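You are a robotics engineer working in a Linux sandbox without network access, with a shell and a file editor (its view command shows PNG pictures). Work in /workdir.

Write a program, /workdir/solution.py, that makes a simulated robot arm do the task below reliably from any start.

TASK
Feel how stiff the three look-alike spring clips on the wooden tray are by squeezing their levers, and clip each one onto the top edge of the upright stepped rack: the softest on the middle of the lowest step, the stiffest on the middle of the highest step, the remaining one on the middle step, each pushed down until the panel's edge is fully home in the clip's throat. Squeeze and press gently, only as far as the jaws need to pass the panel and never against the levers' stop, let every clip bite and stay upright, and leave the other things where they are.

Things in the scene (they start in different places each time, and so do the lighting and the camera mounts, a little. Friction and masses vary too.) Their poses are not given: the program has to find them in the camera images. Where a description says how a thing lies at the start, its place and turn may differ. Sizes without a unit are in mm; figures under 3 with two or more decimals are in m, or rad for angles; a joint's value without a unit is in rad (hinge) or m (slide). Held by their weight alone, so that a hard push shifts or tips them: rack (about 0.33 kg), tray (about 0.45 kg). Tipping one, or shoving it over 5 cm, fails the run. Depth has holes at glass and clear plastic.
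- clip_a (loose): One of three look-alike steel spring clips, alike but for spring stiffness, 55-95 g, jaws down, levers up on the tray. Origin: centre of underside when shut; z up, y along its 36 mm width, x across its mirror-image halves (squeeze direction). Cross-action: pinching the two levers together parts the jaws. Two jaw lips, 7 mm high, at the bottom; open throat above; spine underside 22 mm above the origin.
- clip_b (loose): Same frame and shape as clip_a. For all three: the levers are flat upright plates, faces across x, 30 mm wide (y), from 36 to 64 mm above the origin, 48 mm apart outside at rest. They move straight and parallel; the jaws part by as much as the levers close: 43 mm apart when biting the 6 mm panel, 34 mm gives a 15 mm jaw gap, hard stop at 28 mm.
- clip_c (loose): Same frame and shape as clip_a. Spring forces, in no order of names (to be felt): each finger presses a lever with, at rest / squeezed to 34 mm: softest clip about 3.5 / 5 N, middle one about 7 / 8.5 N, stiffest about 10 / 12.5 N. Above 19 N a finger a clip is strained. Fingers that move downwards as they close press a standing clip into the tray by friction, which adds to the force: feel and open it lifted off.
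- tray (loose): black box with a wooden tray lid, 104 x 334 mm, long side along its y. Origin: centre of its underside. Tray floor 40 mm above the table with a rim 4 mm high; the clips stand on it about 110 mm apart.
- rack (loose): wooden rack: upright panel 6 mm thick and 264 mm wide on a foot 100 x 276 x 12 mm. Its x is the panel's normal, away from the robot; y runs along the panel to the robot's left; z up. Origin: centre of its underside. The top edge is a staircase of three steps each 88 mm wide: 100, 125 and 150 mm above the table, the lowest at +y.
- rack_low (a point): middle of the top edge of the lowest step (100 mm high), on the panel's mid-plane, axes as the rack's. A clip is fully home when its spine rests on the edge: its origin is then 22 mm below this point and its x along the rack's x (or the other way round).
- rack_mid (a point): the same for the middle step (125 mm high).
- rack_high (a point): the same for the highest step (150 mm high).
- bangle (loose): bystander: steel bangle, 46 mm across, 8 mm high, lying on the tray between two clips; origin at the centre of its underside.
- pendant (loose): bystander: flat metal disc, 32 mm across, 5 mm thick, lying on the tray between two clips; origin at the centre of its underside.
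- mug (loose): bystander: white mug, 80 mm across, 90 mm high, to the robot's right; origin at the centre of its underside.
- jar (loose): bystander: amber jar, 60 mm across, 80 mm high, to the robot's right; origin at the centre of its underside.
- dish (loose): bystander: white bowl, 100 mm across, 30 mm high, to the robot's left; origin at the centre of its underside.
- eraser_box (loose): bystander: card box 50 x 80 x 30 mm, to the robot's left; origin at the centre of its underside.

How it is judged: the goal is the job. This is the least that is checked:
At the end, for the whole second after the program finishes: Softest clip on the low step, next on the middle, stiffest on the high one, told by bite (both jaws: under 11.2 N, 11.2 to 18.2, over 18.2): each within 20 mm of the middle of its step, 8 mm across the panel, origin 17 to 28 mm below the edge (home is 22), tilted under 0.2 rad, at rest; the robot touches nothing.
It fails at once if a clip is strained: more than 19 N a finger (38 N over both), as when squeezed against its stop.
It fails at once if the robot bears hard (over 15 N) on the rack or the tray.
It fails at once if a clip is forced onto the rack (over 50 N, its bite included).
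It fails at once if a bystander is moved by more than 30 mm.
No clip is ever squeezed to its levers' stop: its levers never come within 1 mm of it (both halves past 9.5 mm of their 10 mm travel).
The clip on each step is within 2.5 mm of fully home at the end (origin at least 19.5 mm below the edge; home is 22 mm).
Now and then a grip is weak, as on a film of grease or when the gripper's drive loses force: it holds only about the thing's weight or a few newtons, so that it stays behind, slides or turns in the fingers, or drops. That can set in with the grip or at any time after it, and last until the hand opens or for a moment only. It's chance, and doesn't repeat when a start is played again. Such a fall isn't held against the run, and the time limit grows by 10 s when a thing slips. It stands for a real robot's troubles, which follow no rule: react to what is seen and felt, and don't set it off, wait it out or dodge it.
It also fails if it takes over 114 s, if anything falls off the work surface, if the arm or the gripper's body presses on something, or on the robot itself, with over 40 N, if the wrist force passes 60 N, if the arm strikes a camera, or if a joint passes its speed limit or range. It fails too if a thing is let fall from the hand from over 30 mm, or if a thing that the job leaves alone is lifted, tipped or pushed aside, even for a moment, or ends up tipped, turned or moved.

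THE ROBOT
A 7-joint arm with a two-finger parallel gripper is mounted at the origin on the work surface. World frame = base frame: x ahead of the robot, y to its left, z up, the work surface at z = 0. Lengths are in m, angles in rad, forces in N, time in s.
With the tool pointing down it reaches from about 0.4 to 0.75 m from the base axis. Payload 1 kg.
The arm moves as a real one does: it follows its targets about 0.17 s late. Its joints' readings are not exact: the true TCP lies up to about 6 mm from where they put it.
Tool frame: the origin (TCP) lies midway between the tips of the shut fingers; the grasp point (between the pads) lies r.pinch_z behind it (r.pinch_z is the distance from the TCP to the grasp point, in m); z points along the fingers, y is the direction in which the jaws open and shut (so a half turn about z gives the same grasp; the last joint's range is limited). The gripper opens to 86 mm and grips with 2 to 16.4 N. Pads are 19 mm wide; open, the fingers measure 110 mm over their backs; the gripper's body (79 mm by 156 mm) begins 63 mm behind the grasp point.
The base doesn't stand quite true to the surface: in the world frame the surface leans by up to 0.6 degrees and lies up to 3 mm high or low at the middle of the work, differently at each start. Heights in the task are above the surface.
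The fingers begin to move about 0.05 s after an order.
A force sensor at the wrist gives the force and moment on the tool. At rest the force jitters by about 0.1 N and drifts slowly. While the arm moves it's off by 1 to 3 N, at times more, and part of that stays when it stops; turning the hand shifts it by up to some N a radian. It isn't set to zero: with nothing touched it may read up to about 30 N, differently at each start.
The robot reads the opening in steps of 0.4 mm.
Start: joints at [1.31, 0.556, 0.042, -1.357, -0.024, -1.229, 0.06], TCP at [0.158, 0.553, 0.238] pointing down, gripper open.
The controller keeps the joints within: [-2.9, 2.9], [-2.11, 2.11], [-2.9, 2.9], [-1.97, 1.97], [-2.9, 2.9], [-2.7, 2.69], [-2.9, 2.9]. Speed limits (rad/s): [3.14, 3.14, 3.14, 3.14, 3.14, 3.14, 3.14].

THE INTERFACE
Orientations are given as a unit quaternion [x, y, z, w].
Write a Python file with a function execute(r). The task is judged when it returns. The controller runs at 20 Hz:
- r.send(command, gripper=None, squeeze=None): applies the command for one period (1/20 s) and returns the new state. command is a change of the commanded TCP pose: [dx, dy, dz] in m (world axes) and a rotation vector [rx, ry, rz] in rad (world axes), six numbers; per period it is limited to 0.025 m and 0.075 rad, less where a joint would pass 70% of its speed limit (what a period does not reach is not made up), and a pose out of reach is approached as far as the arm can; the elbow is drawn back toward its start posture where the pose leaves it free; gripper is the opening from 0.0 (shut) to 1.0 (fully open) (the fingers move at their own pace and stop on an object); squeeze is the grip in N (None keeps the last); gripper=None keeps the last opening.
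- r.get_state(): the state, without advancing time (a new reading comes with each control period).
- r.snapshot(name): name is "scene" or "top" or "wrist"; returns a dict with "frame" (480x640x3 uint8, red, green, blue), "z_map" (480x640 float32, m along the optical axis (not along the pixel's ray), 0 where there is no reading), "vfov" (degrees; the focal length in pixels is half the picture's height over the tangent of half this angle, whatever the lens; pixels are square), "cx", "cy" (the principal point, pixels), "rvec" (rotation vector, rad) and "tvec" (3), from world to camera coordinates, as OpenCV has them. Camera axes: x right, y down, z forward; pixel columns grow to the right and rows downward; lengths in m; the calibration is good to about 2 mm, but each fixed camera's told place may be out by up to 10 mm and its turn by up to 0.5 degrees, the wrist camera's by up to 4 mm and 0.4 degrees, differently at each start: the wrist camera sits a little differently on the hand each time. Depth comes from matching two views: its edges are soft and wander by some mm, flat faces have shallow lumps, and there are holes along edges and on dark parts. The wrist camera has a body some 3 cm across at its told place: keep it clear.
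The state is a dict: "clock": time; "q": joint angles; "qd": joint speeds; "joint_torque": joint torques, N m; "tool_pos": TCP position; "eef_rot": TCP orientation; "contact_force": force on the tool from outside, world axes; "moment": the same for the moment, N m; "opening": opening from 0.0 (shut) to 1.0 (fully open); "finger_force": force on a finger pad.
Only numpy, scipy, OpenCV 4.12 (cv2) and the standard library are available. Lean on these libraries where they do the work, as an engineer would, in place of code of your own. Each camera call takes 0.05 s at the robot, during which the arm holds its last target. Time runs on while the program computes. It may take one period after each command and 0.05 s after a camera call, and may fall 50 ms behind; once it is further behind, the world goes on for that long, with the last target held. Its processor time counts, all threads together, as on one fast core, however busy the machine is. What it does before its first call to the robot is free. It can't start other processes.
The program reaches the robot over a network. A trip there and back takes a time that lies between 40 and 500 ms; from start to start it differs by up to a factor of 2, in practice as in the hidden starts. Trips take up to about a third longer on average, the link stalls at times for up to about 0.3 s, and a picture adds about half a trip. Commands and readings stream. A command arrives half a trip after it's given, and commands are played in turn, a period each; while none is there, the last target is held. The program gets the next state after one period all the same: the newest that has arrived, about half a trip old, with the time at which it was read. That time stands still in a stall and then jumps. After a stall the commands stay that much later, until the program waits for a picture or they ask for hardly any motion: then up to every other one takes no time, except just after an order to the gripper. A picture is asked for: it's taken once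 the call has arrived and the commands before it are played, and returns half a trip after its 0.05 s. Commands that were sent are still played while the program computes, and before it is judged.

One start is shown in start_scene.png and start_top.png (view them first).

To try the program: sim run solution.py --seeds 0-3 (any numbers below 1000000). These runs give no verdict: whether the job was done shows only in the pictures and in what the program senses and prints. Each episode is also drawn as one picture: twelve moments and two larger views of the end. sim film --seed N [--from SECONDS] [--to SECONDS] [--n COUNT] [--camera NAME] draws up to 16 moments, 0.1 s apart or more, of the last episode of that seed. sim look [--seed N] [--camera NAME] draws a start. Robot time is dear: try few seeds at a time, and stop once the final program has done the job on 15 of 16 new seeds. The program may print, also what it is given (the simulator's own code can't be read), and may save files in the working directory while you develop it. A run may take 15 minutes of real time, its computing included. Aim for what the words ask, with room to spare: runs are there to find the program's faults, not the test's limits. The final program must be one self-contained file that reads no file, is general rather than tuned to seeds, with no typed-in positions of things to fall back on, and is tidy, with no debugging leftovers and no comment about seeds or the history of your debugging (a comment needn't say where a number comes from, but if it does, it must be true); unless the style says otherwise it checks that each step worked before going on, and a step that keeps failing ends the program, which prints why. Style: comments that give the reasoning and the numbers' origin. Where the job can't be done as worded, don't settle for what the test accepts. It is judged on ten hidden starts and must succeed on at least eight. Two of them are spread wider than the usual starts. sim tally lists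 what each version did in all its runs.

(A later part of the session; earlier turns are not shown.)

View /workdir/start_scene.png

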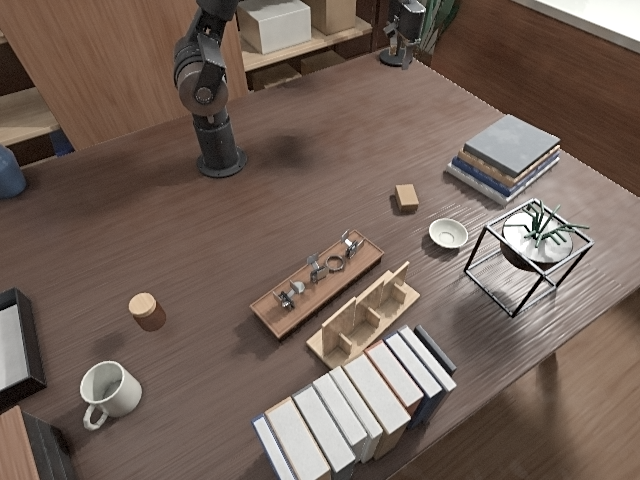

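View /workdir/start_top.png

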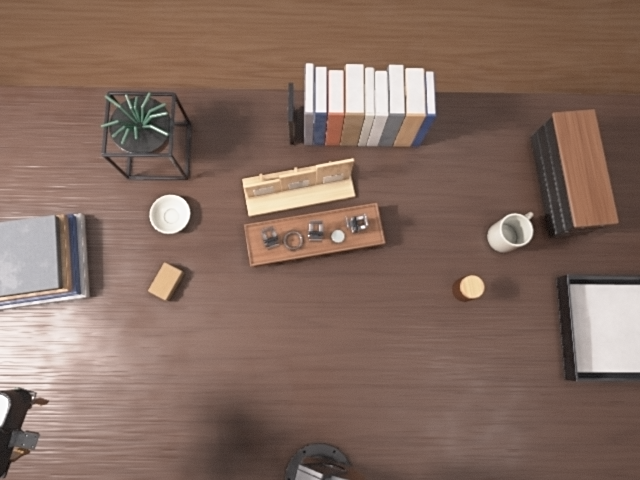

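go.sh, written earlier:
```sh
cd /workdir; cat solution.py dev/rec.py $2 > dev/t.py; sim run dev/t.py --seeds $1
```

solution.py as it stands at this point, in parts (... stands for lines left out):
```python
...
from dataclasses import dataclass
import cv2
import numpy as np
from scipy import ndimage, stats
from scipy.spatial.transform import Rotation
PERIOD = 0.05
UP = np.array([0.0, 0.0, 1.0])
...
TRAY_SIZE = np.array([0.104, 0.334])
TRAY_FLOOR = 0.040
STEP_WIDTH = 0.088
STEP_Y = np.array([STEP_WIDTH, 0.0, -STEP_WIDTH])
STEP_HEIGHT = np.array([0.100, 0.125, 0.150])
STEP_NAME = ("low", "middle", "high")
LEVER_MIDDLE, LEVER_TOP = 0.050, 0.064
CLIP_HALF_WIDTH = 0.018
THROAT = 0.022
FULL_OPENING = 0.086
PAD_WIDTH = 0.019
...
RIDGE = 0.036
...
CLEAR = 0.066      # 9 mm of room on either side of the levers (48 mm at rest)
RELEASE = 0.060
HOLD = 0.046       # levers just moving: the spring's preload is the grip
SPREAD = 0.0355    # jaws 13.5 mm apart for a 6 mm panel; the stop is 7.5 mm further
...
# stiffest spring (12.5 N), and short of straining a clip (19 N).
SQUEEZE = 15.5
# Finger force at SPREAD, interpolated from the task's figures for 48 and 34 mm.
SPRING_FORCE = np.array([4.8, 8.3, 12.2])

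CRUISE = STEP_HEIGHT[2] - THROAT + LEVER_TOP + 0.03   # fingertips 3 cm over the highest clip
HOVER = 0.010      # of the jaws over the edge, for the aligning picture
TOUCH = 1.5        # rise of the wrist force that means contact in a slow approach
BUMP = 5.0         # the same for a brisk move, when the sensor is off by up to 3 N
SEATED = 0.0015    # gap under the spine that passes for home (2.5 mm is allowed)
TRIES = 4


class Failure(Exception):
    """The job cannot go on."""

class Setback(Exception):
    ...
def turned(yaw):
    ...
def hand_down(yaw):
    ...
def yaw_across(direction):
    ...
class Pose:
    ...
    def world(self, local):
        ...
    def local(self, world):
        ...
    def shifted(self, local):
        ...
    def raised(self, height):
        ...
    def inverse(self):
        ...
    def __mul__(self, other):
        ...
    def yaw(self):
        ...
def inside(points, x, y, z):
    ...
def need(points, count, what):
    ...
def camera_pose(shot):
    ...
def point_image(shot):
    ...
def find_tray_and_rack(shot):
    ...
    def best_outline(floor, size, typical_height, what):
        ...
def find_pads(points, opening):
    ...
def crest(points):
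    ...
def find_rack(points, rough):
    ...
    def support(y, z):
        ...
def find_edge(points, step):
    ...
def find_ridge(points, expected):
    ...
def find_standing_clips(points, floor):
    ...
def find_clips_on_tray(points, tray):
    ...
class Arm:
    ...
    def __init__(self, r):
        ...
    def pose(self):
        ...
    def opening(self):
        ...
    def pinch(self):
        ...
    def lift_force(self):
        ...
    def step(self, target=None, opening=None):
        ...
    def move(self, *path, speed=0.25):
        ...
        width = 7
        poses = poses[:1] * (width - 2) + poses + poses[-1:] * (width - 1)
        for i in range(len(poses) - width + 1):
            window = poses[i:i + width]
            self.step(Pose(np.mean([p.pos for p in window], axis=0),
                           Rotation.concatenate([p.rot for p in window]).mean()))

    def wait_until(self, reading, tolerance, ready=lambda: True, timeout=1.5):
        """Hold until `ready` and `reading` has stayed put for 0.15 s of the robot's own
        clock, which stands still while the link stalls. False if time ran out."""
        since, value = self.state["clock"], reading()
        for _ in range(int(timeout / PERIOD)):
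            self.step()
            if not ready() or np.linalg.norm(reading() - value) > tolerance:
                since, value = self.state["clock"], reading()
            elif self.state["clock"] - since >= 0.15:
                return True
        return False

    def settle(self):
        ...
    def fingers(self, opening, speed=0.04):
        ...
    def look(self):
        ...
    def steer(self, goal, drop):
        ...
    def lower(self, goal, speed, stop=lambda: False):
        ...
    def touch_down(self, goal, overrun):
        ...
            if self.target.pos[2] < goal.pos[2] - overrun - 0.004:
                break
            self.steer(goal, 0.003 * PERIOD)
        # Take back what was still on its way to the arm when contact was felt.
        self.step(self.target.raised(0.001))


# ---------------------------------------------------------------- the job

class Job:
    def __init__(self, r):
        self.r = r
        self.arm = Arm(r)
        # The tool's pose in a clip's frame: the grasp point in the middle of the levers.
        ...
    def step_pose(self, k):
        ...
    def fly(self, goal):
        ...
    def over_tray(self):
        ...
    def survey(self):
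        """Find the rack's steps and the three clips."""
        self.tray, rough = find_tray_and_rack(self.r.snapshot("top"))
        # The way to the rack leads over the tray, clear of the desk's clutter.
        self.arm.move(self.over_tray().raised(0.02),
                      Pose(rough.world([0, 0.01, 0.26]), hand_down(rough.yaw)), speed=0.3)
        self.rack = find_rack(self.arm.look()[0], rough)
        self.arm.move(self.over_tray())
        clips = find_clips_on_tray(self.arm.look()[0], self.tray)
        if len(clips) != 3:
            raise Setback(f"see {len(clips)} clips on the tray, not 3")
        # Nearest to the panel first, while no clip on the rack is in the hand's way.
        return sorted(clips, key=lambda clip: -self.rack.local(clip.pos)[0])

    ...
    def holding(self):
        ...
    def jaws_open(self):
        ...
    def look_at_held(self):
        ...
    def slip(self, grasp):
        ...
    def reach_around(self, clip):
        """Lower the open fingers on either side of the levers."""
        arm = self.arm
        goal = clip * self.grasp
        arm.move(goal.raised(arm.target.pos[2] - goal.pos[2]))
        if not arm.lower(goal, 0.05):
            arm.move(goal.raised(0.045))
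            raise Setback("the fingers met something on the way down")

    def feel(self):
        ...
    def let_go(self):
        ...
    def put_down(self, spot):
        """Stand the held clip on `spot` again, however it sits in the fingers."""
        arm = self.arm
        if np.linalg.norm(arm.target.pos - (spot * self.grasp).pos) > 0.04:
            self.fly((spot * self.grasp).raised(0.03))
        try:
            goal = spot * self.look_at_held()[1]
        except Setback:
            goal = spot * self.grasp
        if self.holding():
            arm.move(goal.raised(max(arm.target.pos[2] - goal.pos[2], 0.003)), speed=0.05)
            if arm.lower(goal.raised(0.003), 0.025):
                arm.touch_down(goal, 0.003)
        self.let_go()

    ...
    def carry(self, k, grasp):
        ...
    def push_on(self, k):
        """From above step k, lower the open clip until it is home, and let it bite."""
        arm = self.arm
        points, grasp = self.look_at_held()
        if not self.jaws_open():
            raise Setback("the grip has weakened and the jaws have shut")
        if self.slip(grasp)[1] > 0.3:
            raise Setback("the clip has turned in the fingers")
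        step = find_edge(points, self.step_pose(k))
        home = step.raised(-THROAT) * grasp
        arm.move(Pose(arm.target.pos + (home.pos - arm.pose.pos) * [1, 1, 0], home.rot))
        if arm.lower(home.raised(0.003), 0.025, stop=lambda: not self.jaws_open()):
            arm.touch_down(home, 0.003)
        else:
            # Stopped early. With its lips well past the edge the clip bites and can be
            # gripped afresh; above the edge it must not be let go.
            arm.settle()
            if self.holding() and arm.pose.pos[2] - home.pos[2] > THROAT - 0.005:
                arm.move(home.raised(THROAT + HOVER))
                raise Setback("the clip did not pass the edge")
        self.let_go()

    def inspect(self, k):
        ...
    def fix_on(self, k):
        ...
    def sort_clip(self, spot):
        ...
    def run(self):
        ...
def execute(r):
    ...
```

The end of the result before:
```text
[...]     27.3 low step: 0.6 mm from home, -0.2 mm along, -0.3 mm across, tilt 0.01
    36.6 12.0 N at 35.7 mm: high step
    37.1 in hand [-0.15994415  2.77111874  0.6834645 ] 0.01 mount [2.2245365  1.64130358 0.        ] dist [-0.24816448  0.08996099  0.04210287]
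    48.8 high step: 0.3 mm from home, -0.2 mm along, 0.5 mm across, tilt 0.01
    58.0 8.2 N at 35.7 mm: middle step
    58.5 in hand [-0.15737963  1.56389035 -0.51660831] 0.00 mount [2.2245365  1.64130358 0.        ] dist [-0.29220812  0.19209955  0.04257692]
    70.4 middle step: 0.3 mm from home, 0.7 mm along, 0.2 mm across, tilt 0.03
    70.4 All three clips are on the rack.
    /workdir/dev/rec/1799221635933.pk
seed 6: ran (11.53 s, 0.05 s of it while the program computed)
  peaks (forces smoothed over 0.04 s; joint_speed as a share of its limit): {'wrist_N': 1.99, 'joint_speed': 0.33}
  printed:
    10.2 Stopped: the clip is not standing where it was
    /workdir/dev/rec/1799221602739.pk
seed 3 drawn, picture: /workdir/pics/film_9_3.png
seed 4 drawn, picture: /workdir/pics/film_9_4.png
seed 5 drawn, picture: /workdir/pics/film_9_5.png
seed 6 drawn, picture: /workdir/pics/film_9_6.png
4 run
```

```bash
cd /workdir/dev; cat > lib.py <<'E'
import sys;sys.path.insert(0,'/workdir')
from solution import *
import pickle,glob,time
np.set_printoptions(precision=4,suppress=True,linewidth=220,threshold=100000)
def tp(s):return Pose(s['tool_pos'],Rotation.from_quat(s['eef_rot']))
class Rec:
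    def __init__(s,n):
        s.D=D=pickle.load(open(glob.glob(f'/workdir/dev/rec/*{n}.pk')[0],'rb'));s.sn=D['sn'];c=s.sn[0]
        s.tic=camera_pose(c).inverse()*tp(D['s0']);P,v=point_image(c);s.me=find_pads(tp(D['s0']).local(P[v]),.086)
        s.tray,s.rough=find_tray_and_rack(s.sn[1])
    def look(s,i):
        c=s.sn[i];tool=camera_pose(c)*s.tic;P,v=point_image(c);return P[v]-tool.rot.apply(s.me),tool
    def trace(s,a,b,k=2):
        print(np.array([[l[2]['clock'],*(l[0]*1e3),*((l[2]['tool_pos']-l[0])*1e3),*(l[2]['contact_force']-s.D['s0']['contact_force']),(l[1] or 0)*86,l[2]['opening']*86,l[2]['finger_force']] for l in s.D['log'] if a<l[2]['clock']<b][::k]).round(1))
    def ls(s):
        for i,c in enumerate(s.sn):print(i,round(c['s']['clock'],1),c['where'])
    def pic(s,idx,name='/workdir/dev/a.png'):
        def hm(c):
            P,v=point_image(c);h=cv2.applyColorMap(np.clip(P[...,2]/.2*255,0,255).astype('u1'),cv2.COLORMAP_TURBO);h[~v]=0;return h
        cv2.imwrite(name,np.vstack([np.hstack([s.sn[i]['frame'][...,::-1],hm(s.sn[i])]) for i in idx]))
E
python3 - <<'E'
from lib import *
r=Rec('02739');r.pic([3,4]);print(r.tray.pos,r.tray.yaw)
for i in(3,4):print([np.r_[k.pos,k.yaw] for k in find_clips_on_tray(r.look(i)[0],r.tray)],r.look(i)[1].pos)
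r=Rec('53095');r.ls();r.trace(6,34,4)
E
```

View /workdir/dev/a.png

```text
[0.5388 0.0851 0.    ] -0.0986477478342791
[array([ 0.5208, -0.0266,  0.0464,  0.061 ]), array([ 0.5325,  0.0925,  0.0464, -0.078 ]), array([0.5554, 0.1891, 0.0464, 0.106 ])] [0.5435 0.1195 0.2402]
[] [0.556  0.1885 0.1266]
0 0.3 ['__init__', '__init__', 'execute', 'execute']
1 0.6 ['survey', 'run', 'execute', 'execute']
2 5.9 ['look', 'survey', 'run', 'execute']
3 9.0 ['look', 'survey', 'run', 'execute']
4 12.3 ['look', 'sort_clip', 'run', 'execute']
5 19.5 ['look', 'look_at_held', 'sort_clip', 'run']
6 23.7 ['look', 'look_at_held', 'push_on', 'fix_on']
7 33.9 ['look', 'inspect', 'fix_on', 'sort_clip']
8 37.6 ['look', 'sort_clip', 'run', 'execute']
9 44.7 ['look', 'look_at_held', 'sort_clip', 'run']
10 46.5 ['look', 'look_at_held', 'put_down', 'sort_clip']
11 55.7 ['look', 'sort_clip', 'run', 'execute']
12 62.8 ['look', 'look_at_held', 'sort_clip', 'run']
13 66.9 ['look', 'look_at_held', 'push_on', 'fix_on']
14 77.2 ['look', 'inspect', 'fix_on', 'sort_clip']
15 81.0 ['look', 'sort_clip', 'run', 'execute']
16 88.2 ['look', 'look_at_held', 'sort_clip', 'run']
17 92.3 ['look', 'look_at_held', 'push_on', 'fix_on']
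18 102.4 ['look', 'inspect', 'fix_on', 'sort_clip']
[[   6.   673.7    1.2  259.5    6.4    1.6    7.4    0.2    0.1    0.1    0.    85.9    0. ]
 [   6.2  643.8   -4.8  256.7   36.3    7.7   10.1    0.2    0.     0.4    0.    85.9    0. ]
 [   6.4  597.3  -14.2  252.2   75.4   16.1   13.     0.9    0.3    0.     0.    85.9    0. ]
 [   6.6  550.8  -23.6  247.8   89.7   20.9   15.     1.2    1.4    0.7    0.    85.9    0. ]
 [   6.8  504.3  -33.   243.3   92.9   21.1   17.1   -0.2    0.4   -0.2    0.    85.9    0. ]
 [   7.   474.4  -39.1  240.5   77.4   17.8   16.2    0.6   -0.7    0.     0.    85.9    0. ]
 [   7.2  469.4  -40.1  240.    46.1   11.2   13.7   -0.3   -0.4   -0.     0.    85.9    0. ]
 [   7.4  469.4  -40.1  240.    11.8    4.    11.    -0.4    0.1   -0.3    0.    85.9    0. ]
 [   7.6  469.4  -40.1  240.     3.1    1.6    8.3    0.2    0.     0.1    0.    85.9    0. ]
 [   7.8  469.4  -40.1  240.     2.     0.7    7.6    0.    -0.     0.4    0.    85.9    0. ]
 [   8.   469.4  -40.1  240.     1.6    0.3    7.5    0.     0.1    0.4    0.    85.9    0. ]
 [   8.2  469.4  -40.1  240.     1.5    0.1    7.5    0.1    0.1    0.2    0.    85.9    0. ]
 [   8.4  469.4  -40.1  240.     1.4   -0.1    7.5    0.     0.1    0.3    0.    85.9    0. ]
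 [   8.6  469.4  -40.1  240.     1.3   -0.3    7.5    0.1    0.3   -0.     0.    85.9    0. ]
 [   9.2  469.4  -45.   239.4    1.4    5.7    8.1    0.1    0.2    0.3   66.    85.9    0. ]
 [   9.4  469.4  -74.7  235.5    1.4   35.3   11.2   -0.3    0.     0.2   66.    69.7    0. ]
 [   9.6  469.2 -120.8  229.5    1.5   79.3   16.5    0.3    0.5    1.2   66.    66.1    0. ]
 [   9.8  469.1 -162.   219.2   -1.2   87.2   21.    -0.9    1.1    0.8   66.    66.1    0. ]
 [  10.   469.1 -178.4  187.7   -1.9   67.5   48.1   -0.2   -0.6   -0.4   66.    66.1    0. ]
 [  10.2  469.1 -178.4  143.6   -1.8   21.8   80.4   -0.3   -0.2    0.2   66.    66.1    0. ]
 [  10.4  469.1 -178.4  120.8    2.     2.6   80.9   -0.7   -0.8    0.9   66.    66.1    0. ]
 [  10.6  469.1 -178.4  119.1    1.    -1.2   34.9   -0.3   -0.3   -0.3   66.    66.1    0. ]
 [  10.8  469.1 -178.4  119.1    0.7   -0.8   12.5   -0.7    0.3   -0.5   66.    66.1    0. ]
 [  10.9  469.1 -178.4  119.1    1.6   -0.     8.4   -0.1    0.1    0.6   66.    66.1    0. ]
 [  11.2  469.1 -178.4  119.1    1.6    0.3    7.4   -0.     0.3    0.5   66.    66.1    0. ]
 [  11.4  469.1 -178.4  119.1    1.5    0.5    7.    -0.1    0.1    0.3   66.    66.1    0. ]
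 [  11.6  469.1 -178.4  119.1    1.4    0.6    6.8   -0.2   -0.1    0.2   66.    66.1    0. ]
 [  11.8  469.1 -178.4  119.1    1.5    0.6    6.8   -0.2    0.1    0.2   66.    66.1    0. ]
 [  12.4  469.1 -178.4  119.1    1.5    0.9    6.6    0.     0.1    0.3   66.    66.1    0. ]
 [  12.6  469.  -178.4  119.1    1.5    0.8    6.6   -0.2    0.     0.3   66.    66.1    0. ]
 [  12.8  468.9 -178.4  114.1    1.5    0.8   11.7   -0.3   -0.1    0.2   66.    66.1    0. ]
 [  13.   468.6 -178.6  104.1    1.4    1.2   21.6   -0.     0.1    0.2   66.    66.1    0. ]
 [  13.2  468.3 -178.7   94.1    3.4    0.6   26.9    0.1    0.     0.2   66.    66.1    0. ]
 [  13.4  468.  -178.8   84.1    2.6    1.1   29.2   -0.    -0.     0.9   66.    66.1    0. ]
 [  13.6  467.7 -178.9   76.9    2.4    1.3   25.5   -0.4   -0.    -0.7   66.    66.1    0. ]
 [  13.8  467.7 -178.9   76.9    2.1    1.4   16.8   -0.7   -0.5    1.    66.    66.1    0. ]
 [  14.   467.7 -178.9   76.9    1.4    1.7    8.    -0.5    0.4    0.    66.    66.1    0. ]
 [  14.2  467.7 -178.9   76.9    1.7    1.1    7.2   -0.2    0.2    0.3   66.    66.1    0. ]
 [  14.4  467.7 -178.9   76.9    1.6    0.9    7.    -0.1    0.3    0.4   66.    66.1    0. ]
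 [  14.6  467.7 -178.9   76.9    1.6    0.9    6.8   -0.2    0.3    0.4   66.    66.1    0. ]
 [  14.8  467.7 -178.9   76.9    1.5    0.8    6.8   -0.4    0.3    0.2   66.    66.1    0. ]
 [  14.9  467.7 -178.9   76.9    1.2    0.4    6.8   -0.3    0.1    0.4   66.    66.1    0. ]
 [  15.2  467.7 -178.9   76.9    1.3    0.6    6.8   -0.1    0.3    0.4   60.6   66.1    0. ]
 [  15.4  467.7 -178.9   76.9    1.3    0.6    6.7    0.     0.1    0.4   53.3   66.1    0. ]
 [  15.6  467.7 -178.9   76.9    1.     0.     6.8   -0.2   -0.1    0.2   46.    60.3    0. ]
 [  15.8  467.7 -178.9   76.9    1.     0.     6.8    0.3    0.2    0.3   46.    53.1    0. ]
 [  16.   467.7 -178.9   76.9    1.4    0.1    7.1    0.9   -0.2    2.1   46.    47.3   10. ]
 [  16.2  467.7 -178.9   76.9    1.4    0.1    7.1    0.4    0.2    2.2   46.    46.2   10.4]
 [  16.4  467.7 -178.9   80.5    1.4    0.2    3.5    0.2   -0.4    2.2   46.    46.2   10.2]
 [  16.6  467.7 -178.9   85.9    1.5    0.2   -1.9   -0.1   -0.     4.1   46.    46.2   10.5]
 [  16.8  467.7 -178.9   86.9    1.2    0.4   -2.9    0.7   -0.5    3.2   42.6   46.2   10.2]
 [  17.   467.7 -178.9   86.9   -2.8    2.6   -0.9   -0.4    0.2   -0.6   35.5   46.2   10.1]
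 [  17.2  467.7 -178.9   86.9    0.3    1.2    5.1    0.3    0.4   -0.3   35.5   42.6   10.8]
 [  17.4  467.7 -178.9   86.9    1.     0.9    6.3   -0.1    0.2   -0.3   35.5   36.1   11.8]
 [  17.6  467.7 -178.9   86.9    1.3    0.8    6.7   -0.     0.4   -0.5   35.5   35.7   11.9]
 [  17.8  467.7 -178.9   86.9    1.4    0.8    6.8   -0.     0.5   -0.3   35.5   35.7   11.9]
 [  18.   467.7 -178.9   86.9    1.4    0.8    6.8    0.     0.4   -0.3   35.5   35.7   11.9]
 [  18.2  467.7 -178.9   86.9    1.5    0.8    6.8    0.1    0.1   -0.3   35.5   35.7   11.9]
 [  18.4  467.7 -178.9   86.9    1.4    0.8    6.8    0.1    0.1   -0.2   35.5   35.7   11.9]
 [  18.6  467.7 -178.9   86.9    1.5    0.8    6.8    0.2    0.1   -0.2   35.5   35.7   11.9]
 [  18.8  467.7 -178.9   86.9    1.5    0.8    6.8    0.1    0.3   -0.2   35.5   35.7   11.9]
 [  19.   467.7 -178.9   86.9    1.4    0.7    6.9    0.2    0.3   -0.2   35.5   35.7   11.9]
 [  19.6  467.7 -178.9   91.     1.6    1.     2.8    0.2    0.    -0.3   35.5   35.7   11.9]
 [  19.8  467.7 -178.9  115.2    1.5    1.   -21.3    0.3   -0.1   -0.3   35.5   35.7   11.9]
 [  20.   467.7 -178.9  152.8    0.8    0.6  -50.4   -0.8   -0.1   -0.1   35.5   35.7   11.9]
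 [  20.2  467.7 -178.9  190.4    1.4    0.7  -60.2   -0.1   -0.3   -1.9   35.5   35.7   11.9]
 [  20.3  477.5 -169.4  214.6   -8.    -9.1  -59.8   -0.6    0.9   -1.    35.5   35.7   11.9]
 [  20.6  501.9 -145.5  218.6  -32.5  -33.1  -21.    -0.2   -0.8   -0.3   35.5   35.7   11.9]
 [  20.8  529.2 -118.7  218.6  -50.   -50.8    1.7   -1.5   -1.1   -1.    35.5   35.7   11.9]
 [  20.9  556.5  -92.   218.6  -60.1  -62.2   12.     0.5    0.1    1.8   35.5   35.7   11.9]
 [  21.2  587.2  -77.2  218.6  -55.9  -41.8   12.7    1.4    0.9   -0.1   35.5   35.7   11.9]
 [  21.4  623.1  -80.2  218.6  -67.8  -15.8   12.8   -0.8    1.3   -0.7   35.5   35.7   11.9]
 [  21.6  646.9  -84.4  211.1  -63.3    1.    20.9   -1.7    0.7   -0.2   35.5   35.7   11.9]
 [  21.8  650.8  -85.1  203.6  -27.7    5.9   27.     0.7    1.3   -0.    35.5   35.7   11.9]
 [  22.   650.8  -85.1  203.6   -6.3    1.7   19.3    0.1    0.5   -0.2   35.5   35.7   11.9]
 [  22.2  650.8  -85.1  203.6   -1.     1.4    9.5    0.1   -0.2   -0.5   35.5   35.7   11.9]
 [  22.4  650.8  -85.1  203.6    0.6    0.6    8.2   -0.2    0.4    0.1   35.5   35.7   11.9]
 [  22.6  650.8  -85.1  203.6    1.9    0.4    7.8   -0.     0.1   -0.2   35.5   35.7   11.9]
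 [  22.8  650.8  -85.1  203.6    2.6    0.4    7.5    0.2    0.2   -0.1   35.5   35.7   11.9]
 [  23.   650.8  -85.1  203.6    2.4    0.4    6.7    0.2    0.     0.3   35.5   35.7   11.9]
 [  23.2  650.8  -85.1  203.6    1.6    0.6    5.1    0.2   -0.    -0.2   35.5   35.7   11.9]
 [  23.8  650.2  -85.3  203.6    2.     0.8    6.7    0.2    0.2   -0.5   35.5   35.7   11.9]
 [  24.   648.9  -85.6  203.6    3.3    1.1    6.8    0.1    0.2   -0.3   35.5   35.7   11.9]
 [  24.1  648.2  -85.7  199.8    3.5    0.9   10.5    0.1    0.3   -0.5   35.5   35.7   11.9]
 [  24.4  648.   -85.7  194.8    2.3   -0.3   15.5    0.     0.6   -0.1   35.5   35.7   11.9]
 [  24.6  648.   -85.5  189.8    1.7   -0.    17.2    0.1    0.2   -0.1   35.5   35.7   11.9]
 [  24.8  648.   -85.4  184.8    1.7    0.4   19.    -0.     0.    -0.2   35.5   35.7   11.9]
 [  25.   648.   -85.4  179.8    2.1    0.9   20.4    0.     0.9   -0.3   35.5   35.7   11.9]
 [  25.2  648.1  -85.6  175.3    1.6    1.8   18.2    0.4    0.2   -0.3   35.5   35.7   11.9]
 [  25.3  648.1  -85.6  175.3    1.5    1.4   12.9    0.2   -0.2    0.3   35.5   35.7   11.9]
 [  25.6  648.1  -85.6  175.3    1.3    0.8    7.6    0.3    0.3   -0.4   35.5   35.7   11.9]
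 [  25.7  648.1  -85.6  175.3    1.5    0.6    7.1    0.     0.2   -0.2   35.5   35.7   11.9]
 [  25.9  648.1  -85.6  175.3    1.4    0.7    6.7    0.2    0.    -0.1   35.5   35.7   11.9]
 [  26.2  648.1  -85.6  175.3    1.3    0.6    6.4    0.3    0.3   -0.3   35.5   35.7   11.9]
 [  26.4  648.1  -85.6  175.3    1.3    0.7    6.1    0.2    0.1   -0.3   35.5   35.7   11.9]
 [  26.6  648.1  -85.6  175.3    1.3    0.7    6.     0.1    0.2   -0.3   35.5   35.7   11.9]
 [  26.8  648.1  -85.6  175.     1.2    0.7    6.     0.2    0.1   -0.3   35.5   35.7   11.9]
 [  27.   648.2  -85.6  174.4    1.1    0.7    6.5    0.1    0.2   -0.4   35.5   35.7   11.9]
 [  27.2  648.4  -85.7  173.8    1.     0.7    6.8    0.2    0.    -0.4   35.5   35.7   11.9]
 [  27.4  648.5  -85.7  173.2    1.1    0.7    7.1    0.1    0.3   -0.3   35.5   35.7   11.9]
 [  27.6  648.5  -85.7  172.6    1.2    0.7    7.6   -0.1    0.1   -0.6   35.5   35.7   11.9]
 [  27.8  648.5  -85.7  172.     1.3    0.7    7.9    0.    -0.1   -0.5   35.5   35.7   11.9]
 [  28.   648.6  -85.7  171.4    1.4    0.7    8.2    0.1   -0.4   -0.5   35.5   35.7   11.9]
 [  28.2  648.5  -85.7  170.8    1.5    0.6    8.5    0.1   -0.2   -0.5   35.5   35.7   11.9]
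 [  28.4  648.5  -85.7  170.2    1.6    0.6    8.7    0.1   -0.2   -0.4   35.5   35.7   11.9]
 [  28.6  648.5  -85.7  169.6    1.6    0.6    9.     0.1    0.    -0.4   35.5   35.7   11.9]
 [  28.7  648.4  -85.7  169.     1.7    0.6    9.3    0.1   -0.1   -0.4   35.5   35.7   11.9]
 [  29.   648.4  -85.7  168.4    1.7    0.6    9.4    0.1    0.    -0.4   35.5   35.7   11.9]
 [  29.2  648.4  -85.7  167.8    1.7    0.6    9.7    0.1    0.1   -0.4   35.5   35.7   11.9]
 [  29.4  648.3  -85.7  167.2    1.8    0.6    9.7    0.1   -0.     0.1   35.5   35.7   11.9]
 [  29.6  648.3  -85.7  166.6    1.5    0.6    8.4    0.5    0.3   -0.1   35.5   35.7   11.9]
 [  29.8  648.3  -85.7  166.     1.5    0.6    8.4    0.4    0.3    0.    35.5   35.7   11.9]
 [  29.9  648.3  -85.7  165.4    1.6    0.6    8.9    0.3    0.3    1.6   35.5   35.7   11.9]
 [  30.2  648.3  -85.7  166.4    2.     0.5    7.9   -0.3    0.3    4.4   41.3   35.7   12. ]
 [  30.4  648.3  -85.7  166.4    2.2    0.5    7.8   -0.3    0.4    6.1   48.8   36.5   11.8]
 [  30.6  648.3  -85.7  166.4    1.7    0.6    7.4   -0.8   -0.2    1.5   56.3   43.3    0.1]
 [  30.8  648.3  -85.7  166.4    0.9    0.4    5.6   -0.     0.2    1.    60.    50.9    0. ]
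 [  31.   648.3  -85.7  166.4    1.2    1.1    5.5    0.3    0.3    0.9   60.    57.     0. ]
 [  31.2  648.3  -85.7  166.4    0.9    0.8    5.5    0.2   -0.     0.8   60.    59.9    0. ]
 [  31.3  648.3  -85.7  168.3    0.7    0.8    3.5    0.3    0.1    0.5   60.    59.9    0. ]
 [  31.6  648.3  -85.7  179.7    0.6    0.8   -8.     0.2    0.1    0.5   60.    59.9    0. ]
 [  31.8  648.3  -85.7  196.9   -0.3    0.5  -24.9   -0.    -0.3    0.3   60.    59.9    0. ]
 [  32.   648.3  -85.7  205.8    0.7    0.9  -23.6    0.2   -0.1   -0.    60.    59.9    0. ]
 [  32.2  648.3  -85.7  206.4    1.6    0.5   -6.6   -0.1    0.1    0.6   60.    59.9    0. ]
 [  32.4  648.3  -85.7  206.4    1.6    0.6    4.6   -0.3   -0.2    0.3   60.    59.9    0. ]
 [  32.6  648.3  -85.7  206.4    1.3    0.7    6.3    0.    -0.1    0.    60.    59.9    0. ]
 [  32.8  648.3  -85.7  206.4    1.3    0.7    6.6   -0.     0.1    0.4   60.    59.9    0. ]
 [  33.   648.3  -85.7  206.4    1.4    0.7    6.8    0.    -0.1    0.4   60.    59.9    0. ]
 [  33.2  648.3  -85.7  206.4    1.4    0.7    6.8    0.     0.1    0.4   60.    59.9    0. ]
 [  33.4  648.3  -85.7  206.4    1.4    0.7    6.9   -0.1    0.1    0.4   60.    59.9    0. ]
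 [  34.   648.3  -85.7  206.4    1.5    0.7    6.9    0.     0.     0.3   66.    59.9    0. ]]
```

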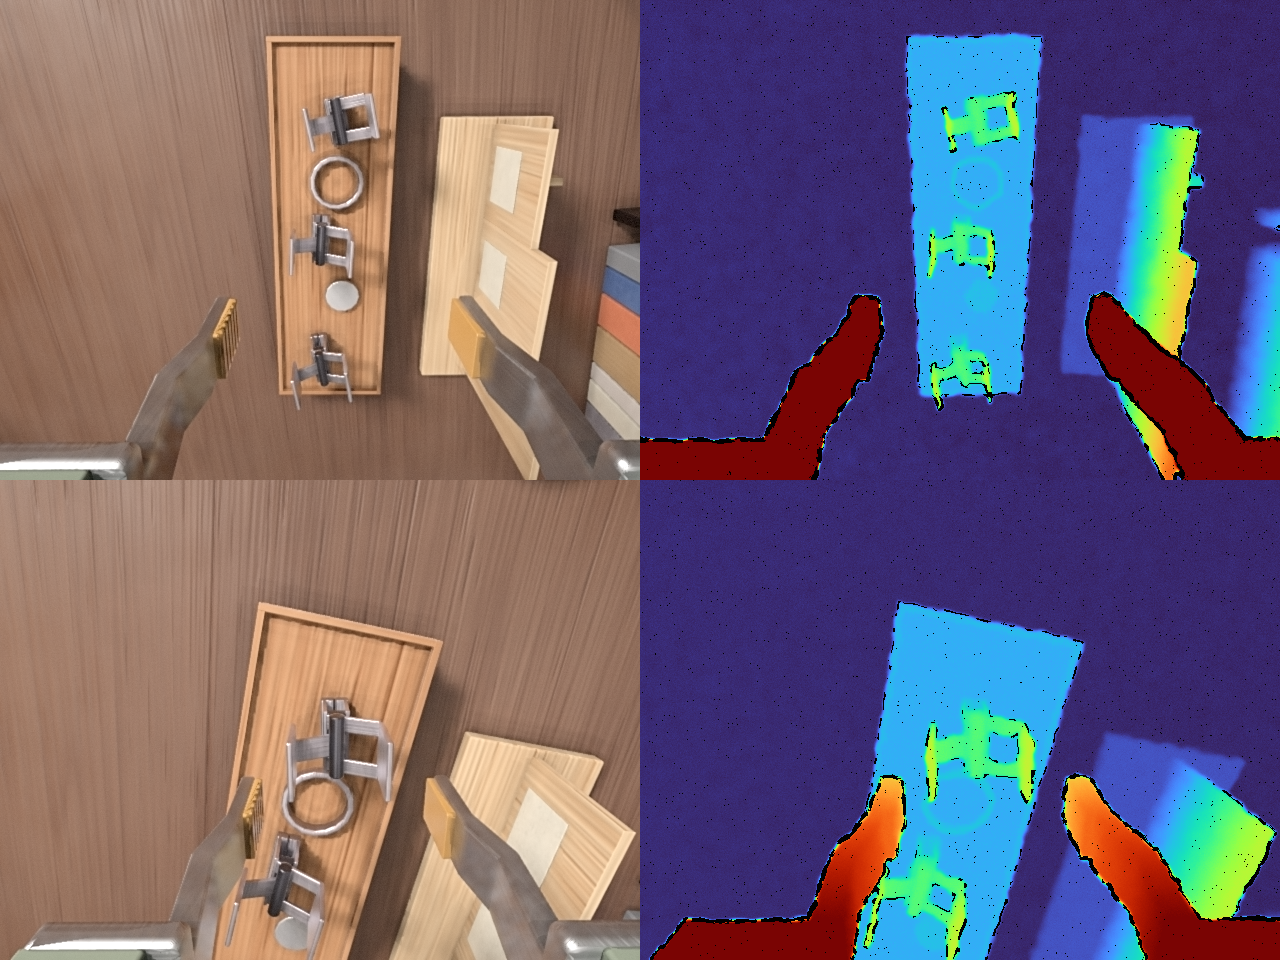

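```bash
cd /workdir; python3 - <<'E'
s=open('solution.py').read()
i=s.index("    def wait_until(");j=s.index("# ---------------------------------------------------------------- the job")
s=s[:i]+'''    def hold(self, duration):
        for _ in range(round(duration / PERIOD)):
            self.step()

    def wait_until(self, ready, reading, tolerance):
        """Hold until `ready`, with `reading` steady for 0.1 s of the robot's own clock
        (which stands still while the link stalls). False if that takes over 1.5 s."""
        since, value = self.state["clock"], reading()
        for _ in range(round(1.5 / PERIOD)):
            self.step()
            if not ready() or np.linalg.norm(reading() - value) > tolerance:
                since, value = self.state["clock"], reading()
            elif self.state["clock"] - since > 0.09:
                return True
        return False

    def settle(self):
        return self.wait_until(lambda: np.linalg.norm(self.pose.pos - self.target.pos) < SAG,
                               lambda: self.pose.pos, 0.0005)

    def fingers(self, opening):
        """Ramp the fingers to `opening` at 5 cm/s. False if they do not get there."""
        count = int(abs(opening - self.opening) / 0.05 / PERIOD) + 1
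        for value in np.linspace(self.opening, opening, count + 1)[1:]:
            self.step(opening=value)
        return self.wait_until(lambda: abs(self.opening - opening) < 0.0012, lambda: self.opening, 0.0005)

    def picture(self):
        shot = self.r.snapshot("wrist")
        self.state = self.r.get_state()
        return shot, camera_pose(shot) * self.tool_in_camera

    def look(self):
        """World points from the wrist camera, and the tool's pose when they were taken."""
        self.hold(0.35)   # twice the arm's lag
        shot, tool = self.picture()
        if np.linalg.norm(tool.pos - self.target.pos) > SAG and not self.settle():
            # Commands are relative, and what a limit cuts off them is not made up:
            # count on from where the arm really is.
            shot, tool = self.picture()
            self.target = tool
        points, valid = point_image(shot)
        # Depth smears from the fingers' outline into the scene: blank a margin round them.
        x, y, z = np.moveaxis(tool.local(points), -1, 0)
        hand = valid & (z < -0.002) & (abs(x) < 0.02) & (abs(y) > self.opening / 2 - 0.004) & (abs(y) < 0.07)
        valid &= cv2.dilate(hand.astype(np.uint8), np.ones((17, 17), np.uint8)) == 0
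        return points[valid] - tool.rot.apply(self.mount_error), tool

    def steer(self, goal, drop):
        """One period of a descent: down by `drop`, and sideways against the arm's sag.
        The gain is low enough (1/s) for the 0.7 s that the loop may be late."""
        sideways = np.clip(goal.pos - self.pose.pos, -0.002, 0.002) * PERIOD
        self.step(Pose(self.target.pos + [*sideways[:2], -drop], self.target.rot))

    def lower(self, goal):
        """Go straight down to `goal`. False if something is in the way."""
        zero = self.lift_force
        while self.target.pos[2] > goal.pos[2] + 1e-6:
            self.steer(goal, min(0.05 * PERIOD, self.target.pos[2] - goal.pos[2]))
            if self.lift_force - zero > BUMP:
                return False
        self.settle()
        return self.lift_force - zero < BUMP

    def land(self, goal, abort=lambda: False):
        """Go down until the held clip rests on something at about `goal`, slowing to a
        creep on the way (a halt would let the joints stick). False if stopped early."""
        zero = self.lift_force
        free = [zero]
        while not abort():
            height, lead = self.pose.pos[2] - goal.pos[2], self.target.pos[2] - goal.pos[2]
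            if height > 0.002:
                if self.lift_force - zero > BUMP or lead < -0.008:
                    break
                free.append(self.lift_force)
            # In a weak grip the clip slides in the fingers before any force builds up,
            # so having gone 2.5 mm past the goal counts as a landing too.
            elif self.lift_force - np.median(free[-10:]) > TOUCH or height < -0.0025 or lead < -0.008:
                # Take back what was still on its way to the arm when contact was felt.
                self.step(self.target.raised(0.001))
                return True
            self.steer(goal, np.clip(2.5 * lead, 0.003, 0.03) * PERIOD)
        self.step(Pose(np.r_[self.target.pos[:2], max(self.pose.pos[2], self.target.pos[2])], self.target.rot))
        return False


'''+s[j:]
s=s.replace('''TOUCH = 1.5 ''','''SAG = 0.004        # joint friction leaves the arm up to 3 mm from its target
TOUCH = 1.5 ''').replace("SEATED = 0.0015    # gap under the spine that passes for home (2.5 mm is allowed)","SEATED = 0.0018    # largest gap under the spine; a clip that is home measures about 0.6 mm")
s=s.replace("arm.lower(goal, 0.05)","arm.lower(goal)")
s=s.replace('''            if arm.lower(goal.raised(0.003), 0.025):
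                arm.touch_down(goal, 0.003)
''','''            arm.land(goal)
''')
s=s.replace('''        if arm.lower(home.raised(0.003), 0.025, stop=lambda: not self.jaws_open()):
            arm.touch_down(home, 0.003)
        else:
''','''        if not arm.land(home, abort=lambda: not self.jaws_open()):
''')
s=s.replace('''        # The way to the rack leads over the tray, clear of the desk's clutter.
        self.arm.move(self.over_tray().raised(0.02),
                      Pose(rough.world([0, 0.01, 0.26]), hand_down(rough.yaw)), speed=0.3)
''','''        over_rack = Pose(rough.world([0, 0.01, 0.26]), hand_down(rough.yaw))
        # The way there is bowed out to 0.55 m from the base: short of the desk's clutter,
        # yet well outside the circle that the arm cannot reach into.
        start = self.arm.target
        halfway = (start.pos + over_rack.pos)[:2]
        halfway = Pose(np.r_[0.55 * halfway / np.linalg.norm(halfway), 0.28],
                       Rotation.concatenate([start.rot, over_rack.rot]).mean())
        self.arm.move(halfway, over_rack, speed=0.3)
''')
s=s.replace("arm.move(Pose(arm.target.pos + (home.pos - arm.pose.pos) * [1, 1, 0], home.rot))","arm.move(Pose(arm.target.pos + (home.pos - arm.pose.pos) * [1, 1, 0], home.rot), speed=0.1)")
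open('solution.py','w').write(s)
E
sh dev/go.sh 6-13
```

```text
seed 6: ran (51.5 s, 0.21 s of it while the program computed)
  peaks (forces smoothed over 0.04 s; joint_speed as a share of its limit): {'wrist_N': 5.33, 'joint_speed': 0.29}
  printed:
    11.7 8.2 N at 35.7 mm: middle step
    12.4 in hand [ 0.04632452  1.56267305 -0.12073538] 0.01 mount [-0.66223682  2.03740361  0.        ] dist [-0.14772398  0.1401996   0.04229793]
    20.6 middle step: 0.6 mm from home, -0.2 mm along, -0.3 mm across, tilt 0.00
    26.7 4.6 N at 35.7 mm: low step
    27.4 in hand [ 0.10276961  2.93320554 -0.31014183] 0.01 mount [-0.66223682  2.03740361  0.        ] dist [-0.16168418  0.04280224  0.04207782]
    34.9 low step: 0.9 mm from home, -1.5 mm along, -0.0 mm across, tilt 0.00
    41.4 12.0 N at 35.7 mm: high step
    42.0 in hand [ 0.04847232  3.75384097 -0.40021917] 0.01 mount [-0.66223682  2.03740361  0.        ] dist [-0.1622503  -0.07845418  0.04178626]
    50.0 high step: 0.6 mm from home, -0.6 mm along, -0.3 mm across, tilt 0.01
    50.0 All three clips are on the rack.
    /workdir/dev/rec/1799221752607.pk
seed 7: ran (54.86 s, 0.23 s of it while the program computed)
  peaks (forces smoothed over 0.04 s; joint_speed as a share of its limit): {'wrist_N': 6.76, 'joint_speed': 0.32}
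  printed:
    12.7 8.2 N at 35.7 mm: middle step
    13.4 in hand [ 0.01362481  1.64706031 -0.16634533] 0.01 mount [-0.69699384 -0.46274333  0.        ] dist [-0.13405839 -0.20382871  0.03882884]
    22.0 middle step: 0.4 mm from home, -0.6 mm along, 0.4 mm across, tilt 0.00
    28.7 12.0 N at 35.7 mm: high step
    29.5 in hand [0.12143861 3.09900269 0.00402064] 0.00 mount [-0.69699384 -0.46274333  0.        ] dist [-0.15630294  0.01134911  0.04024234]
    37.8 high step: 0.4 mm from home, -0.7 mm along, 0.2 mm across, tilt 0.01
    44.5 4.6 N at 35.7 mm: low step
    45.2 in hand [0.00298816 1.19784061 0.24903437] 0.02 mount [-0.69699384 -0.46274333  0.        ] dist [-0.15729041 -0.10048574  0.03948803]
    53.4 low step: 0.7 mm from home, -0.9 mm along, -0.1 mm across, tilt 0.00
    53.4 All three clips are on the rack.
    /workdir/dev/rec/1799221755033.pk
seed 8: ran (59.58 s, 0.19 s of it while the program computed)
  peaks (forces smoothed over 0.04 s; joint_speed as a share of its limit): {'wrist_N': 8.25, 'joint_speed': 0.26}
  printed:
    15.0 12.0 N at 35.7 mm: high step
    15.6 in hand [-0.26408905  3.38806623  0.07811535] 0.01 mount [-1.16927557 -0.61625543  0.        ] dist [-0.21955001  0.12137147  0.04181592]
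    24.7 high step: 0.7 mm from home, -1.2 mm along, -0.2 mm across, tilt 0.01
    31.8 8.2 N at 35.7 mm: middle step
    32.4 in hand [-0.22447039  2.0271716  -0.58019441] 0.02 mount [-1.16927557 -0.61625543  0.        ] dist [-0.22370654  0.22619704  0.04185556]
    41.2 middle step: 0.7 mm from home, -1.4 mm along, 0.1 mm across, tilt 0.02
    48.6 4.6 N at 35.7 mm: low step
    49.3 in hand [-0.26649121  2.1746928  -0.79280224] 0.02 mount [-1.16927557 -0.61625543  0.        ] dist [-0.22877188  0.34049458  0.04178338]
    58.1 low step: 0.9 mm from home, -1.5 mm along, -0.2 mm across, tilt 0.00
    58.1 All three clips are on the rack.
    /workdir/dev/rec/1799221757751.pk
seed 9: ran (54.0 s, 0.17 s of it while the program computed)
  peaks (forces smoothed over 0.04 s; joint_speed as a share of its limit): {'wrist_N': 4.91, 'joint_speed': 0.37}
  printed:
    12.1 8.2 N at 35.7 mm: middle step
    12.8 in hand [ 0.21385338  2.16728895 -0.39032757] 0.01 mount [-0.90293371  2.33118399  0.        ] dist [-0.15471991 -0.13313807  0.04302057]
    20.6 middle step: 0.5 mm from home, 0.2 mm along, -0.1 mm across, tilt 0.00
    27.5 4.6 N at 35.7 mm: low step
    28.4 in hand [ 0.00666471  2.32389455 -0.91362318] 0.01 mount [-0.90293371  2.33118399  0.        ] dist [-0.18098415 -0.02459757  0.0429363 ]
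    36.2 low step: 0.4 mm from home, -0.0 mm along, 0.2 mm across, tilt 0.01
    43.4 12.0 N at 35.7 mm: high step
    44.1 in hand [-0.02681466  2.53304314 -0.60708639] 0.01 mount [-0.90293371  2.33118399  0.        ] dist [-0.20247263  0.0814426   0.0427935 ]
    52.5 high step: 0.6 mm from home, -0.1 mm along, -0.0 mm across, tilt 0.01
    52.5 All three clips are on the rack.
    /workdir/dev/rec/1799221754529.pk
seed 10: ran (58.63 s, 0.18 s of it while the program computed)
  peaks (forces smoothed over 0.04 s; joint_speed as a share of its limit): {'wrist_N': 6.75, 'joint_speed': 0.29}
  printed:
    14.4 8.2 N at 35.7 mm: middle step
    15.1 in hand [0.08640852 1.27585746 0.87699807] 0.00 mount [-2.54710728 -1.97318349  0.        ] dist [-0.14226222  0.24265447  0.04271401]
    24.1 middle step: 0.3 mm from home, 0.1 mm along, 0.1 mm across, tilt 0.01
    31.3 12.0 N at 35.7 mm: high step
    32.0 in hand [-0.0641738   3.39669681  0.66876672] 0.01 mount [-2.54710728 -1.97318349  0.        ] dist [-0.17123071  0.13376751  0.04242484]
    41.1 high step: 0.5 mm from home, -0.3 mm along, 0.4 mm across, tilt 0.01
    48.0 4.6 N at 35.7 mm: low step
    48.8 in hand [0.05585501 2.5656613  0.17375186] 0.01 mount [-2.54710728 -1.97318349  0.        ] dist [-0.21127483  0.03060907  0.04202718]
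    57.2 low step: 0.4 mm from home, -0.6 mm along, -0.5 mm across, tilt 0.00
    57.2 All three clips are on the rack.
    /workdir/dev/rec/1799221789103.pk
seed 11: ran (56.77 s, 0.37 s of it while the program computed)
  peaks (forces smoothed over 0.04 s; joint_speed as a share of its limit): {'wrist_N': 6.87, 'joint_speed': 0.33}
  printed:
    12.8 4.6 N at 35.7 mm: low step
    13.5 in hand [ 0.12682036  2.64984454 -0.55739225] 0.00 mount [-3.84621219  1.78352391  0.        ] dist [-0.23297232 -0.20015661  0.04011348]
    22.5 low step: 0.9 mm from home, -0.2 mm along, 0.3 mm across, tilt 0.00
    30.0 12.0 N at 35.7 mm: high step
    30.6 in hand [ 0.08164445  3.21731631 -0.25128261] 0.00 mount [-3.84621219  1.78352391  0.        ] dist [-0.2407911  -0.09315431  0.04008941]
    39.1 high step: 0.7 mm from home, -0.7 mm along, 0.4 mm across, tilt 0.01
    46.1 8.2 N at 35.7 mm: middle step
    46.9 in hand [-0.03497858  2.04622057 -0.37717695] 0.01 mount [-3.84621219  1.78352391  0.        ] dist [-0.24327889  0.02166653  0.03996949]
    55.3 middle step: 0.8 mm from home, -0.7 mm along, -0.2 mm across, tilt 0.00
    55.3 All three clips are on the rack.
    /workdir/dev/rec/1799221791186.pk
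seed 12: ran (59.98 s, 0.2 s of it while the program computed)
  peaks (forces smoothed over 0.04 s; joint_speed as a share of its limit): {'wrist_N': 9.28, 'joint_speed': 0.19}
  printed:
    15.3 8.2 N at 35.7 mm: middle step
    16.0 in hand [-0.18030089  2.63508978 -0.85940316] 0.01 mount [1.47161011 0.40799322 0.        ] dist [-0.1552067   0.07300648  0.03987475]
    24.2 middle step: 0.5 mm from home, -0.5 mm along, -0.2 mm across, tilt 0.02
    31.2 4.6 N at 35.7 mm: low step
    31.9 in hand [-0.24632329  1.99123835 -0.50244414] 0.01 mount [1.47161011 0.40799322 0.        ] dist [-0.20550686  0.16229707  0.03951726]
    40.6 low step: 0.8 mm from home, -1.6 mm along, -0.0 mm across, tilt 0.00
    47.7 11.9 N at 35.7 mm: high step
    48.6 in hand [-0.34806838  2.19864254  0.35952636] 0.01 mount [1.47161011 0.40799322 0.        ] dist [-0.24600259  0.27315116  0.03931349]
    58.5 high step: 0.7 mm from home, -1.5 mm along, 0.1 mm across, tilt 0.00
    58.5 All three clips are on the rack.
    /workdir/dev/rec/1799221792470.pk
seed 13: ran (2.08 s)
  peaks (forces smoothed over 0.04 s; joint_speed as a share of its limit): {'wrist_N': 0.12, 'joint_speed': 0.0}
  printed:
    0.7 Stopped: cannot see the rack
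    /workdir/dev/rec/1799221760960.pk
seed 6 drawn, picture: /workdir/pics/film_17_6.png
seed 7 drawn, picture: /workdir/pics/film_17_7.png
seed 8 drawn, picture: /workdir/pics/film_17_8.png
seed 9 drawn, picture: /workdir/pics/film_17_9.png
seed 10 drawn, picture: /workdir/pics/film_17_10.png
seed 11 drawn, picture: /workdir/pics/film_17_11.png
seed 12 drawn, picture: /workdir/pics/film_17_12.png
8 run
```

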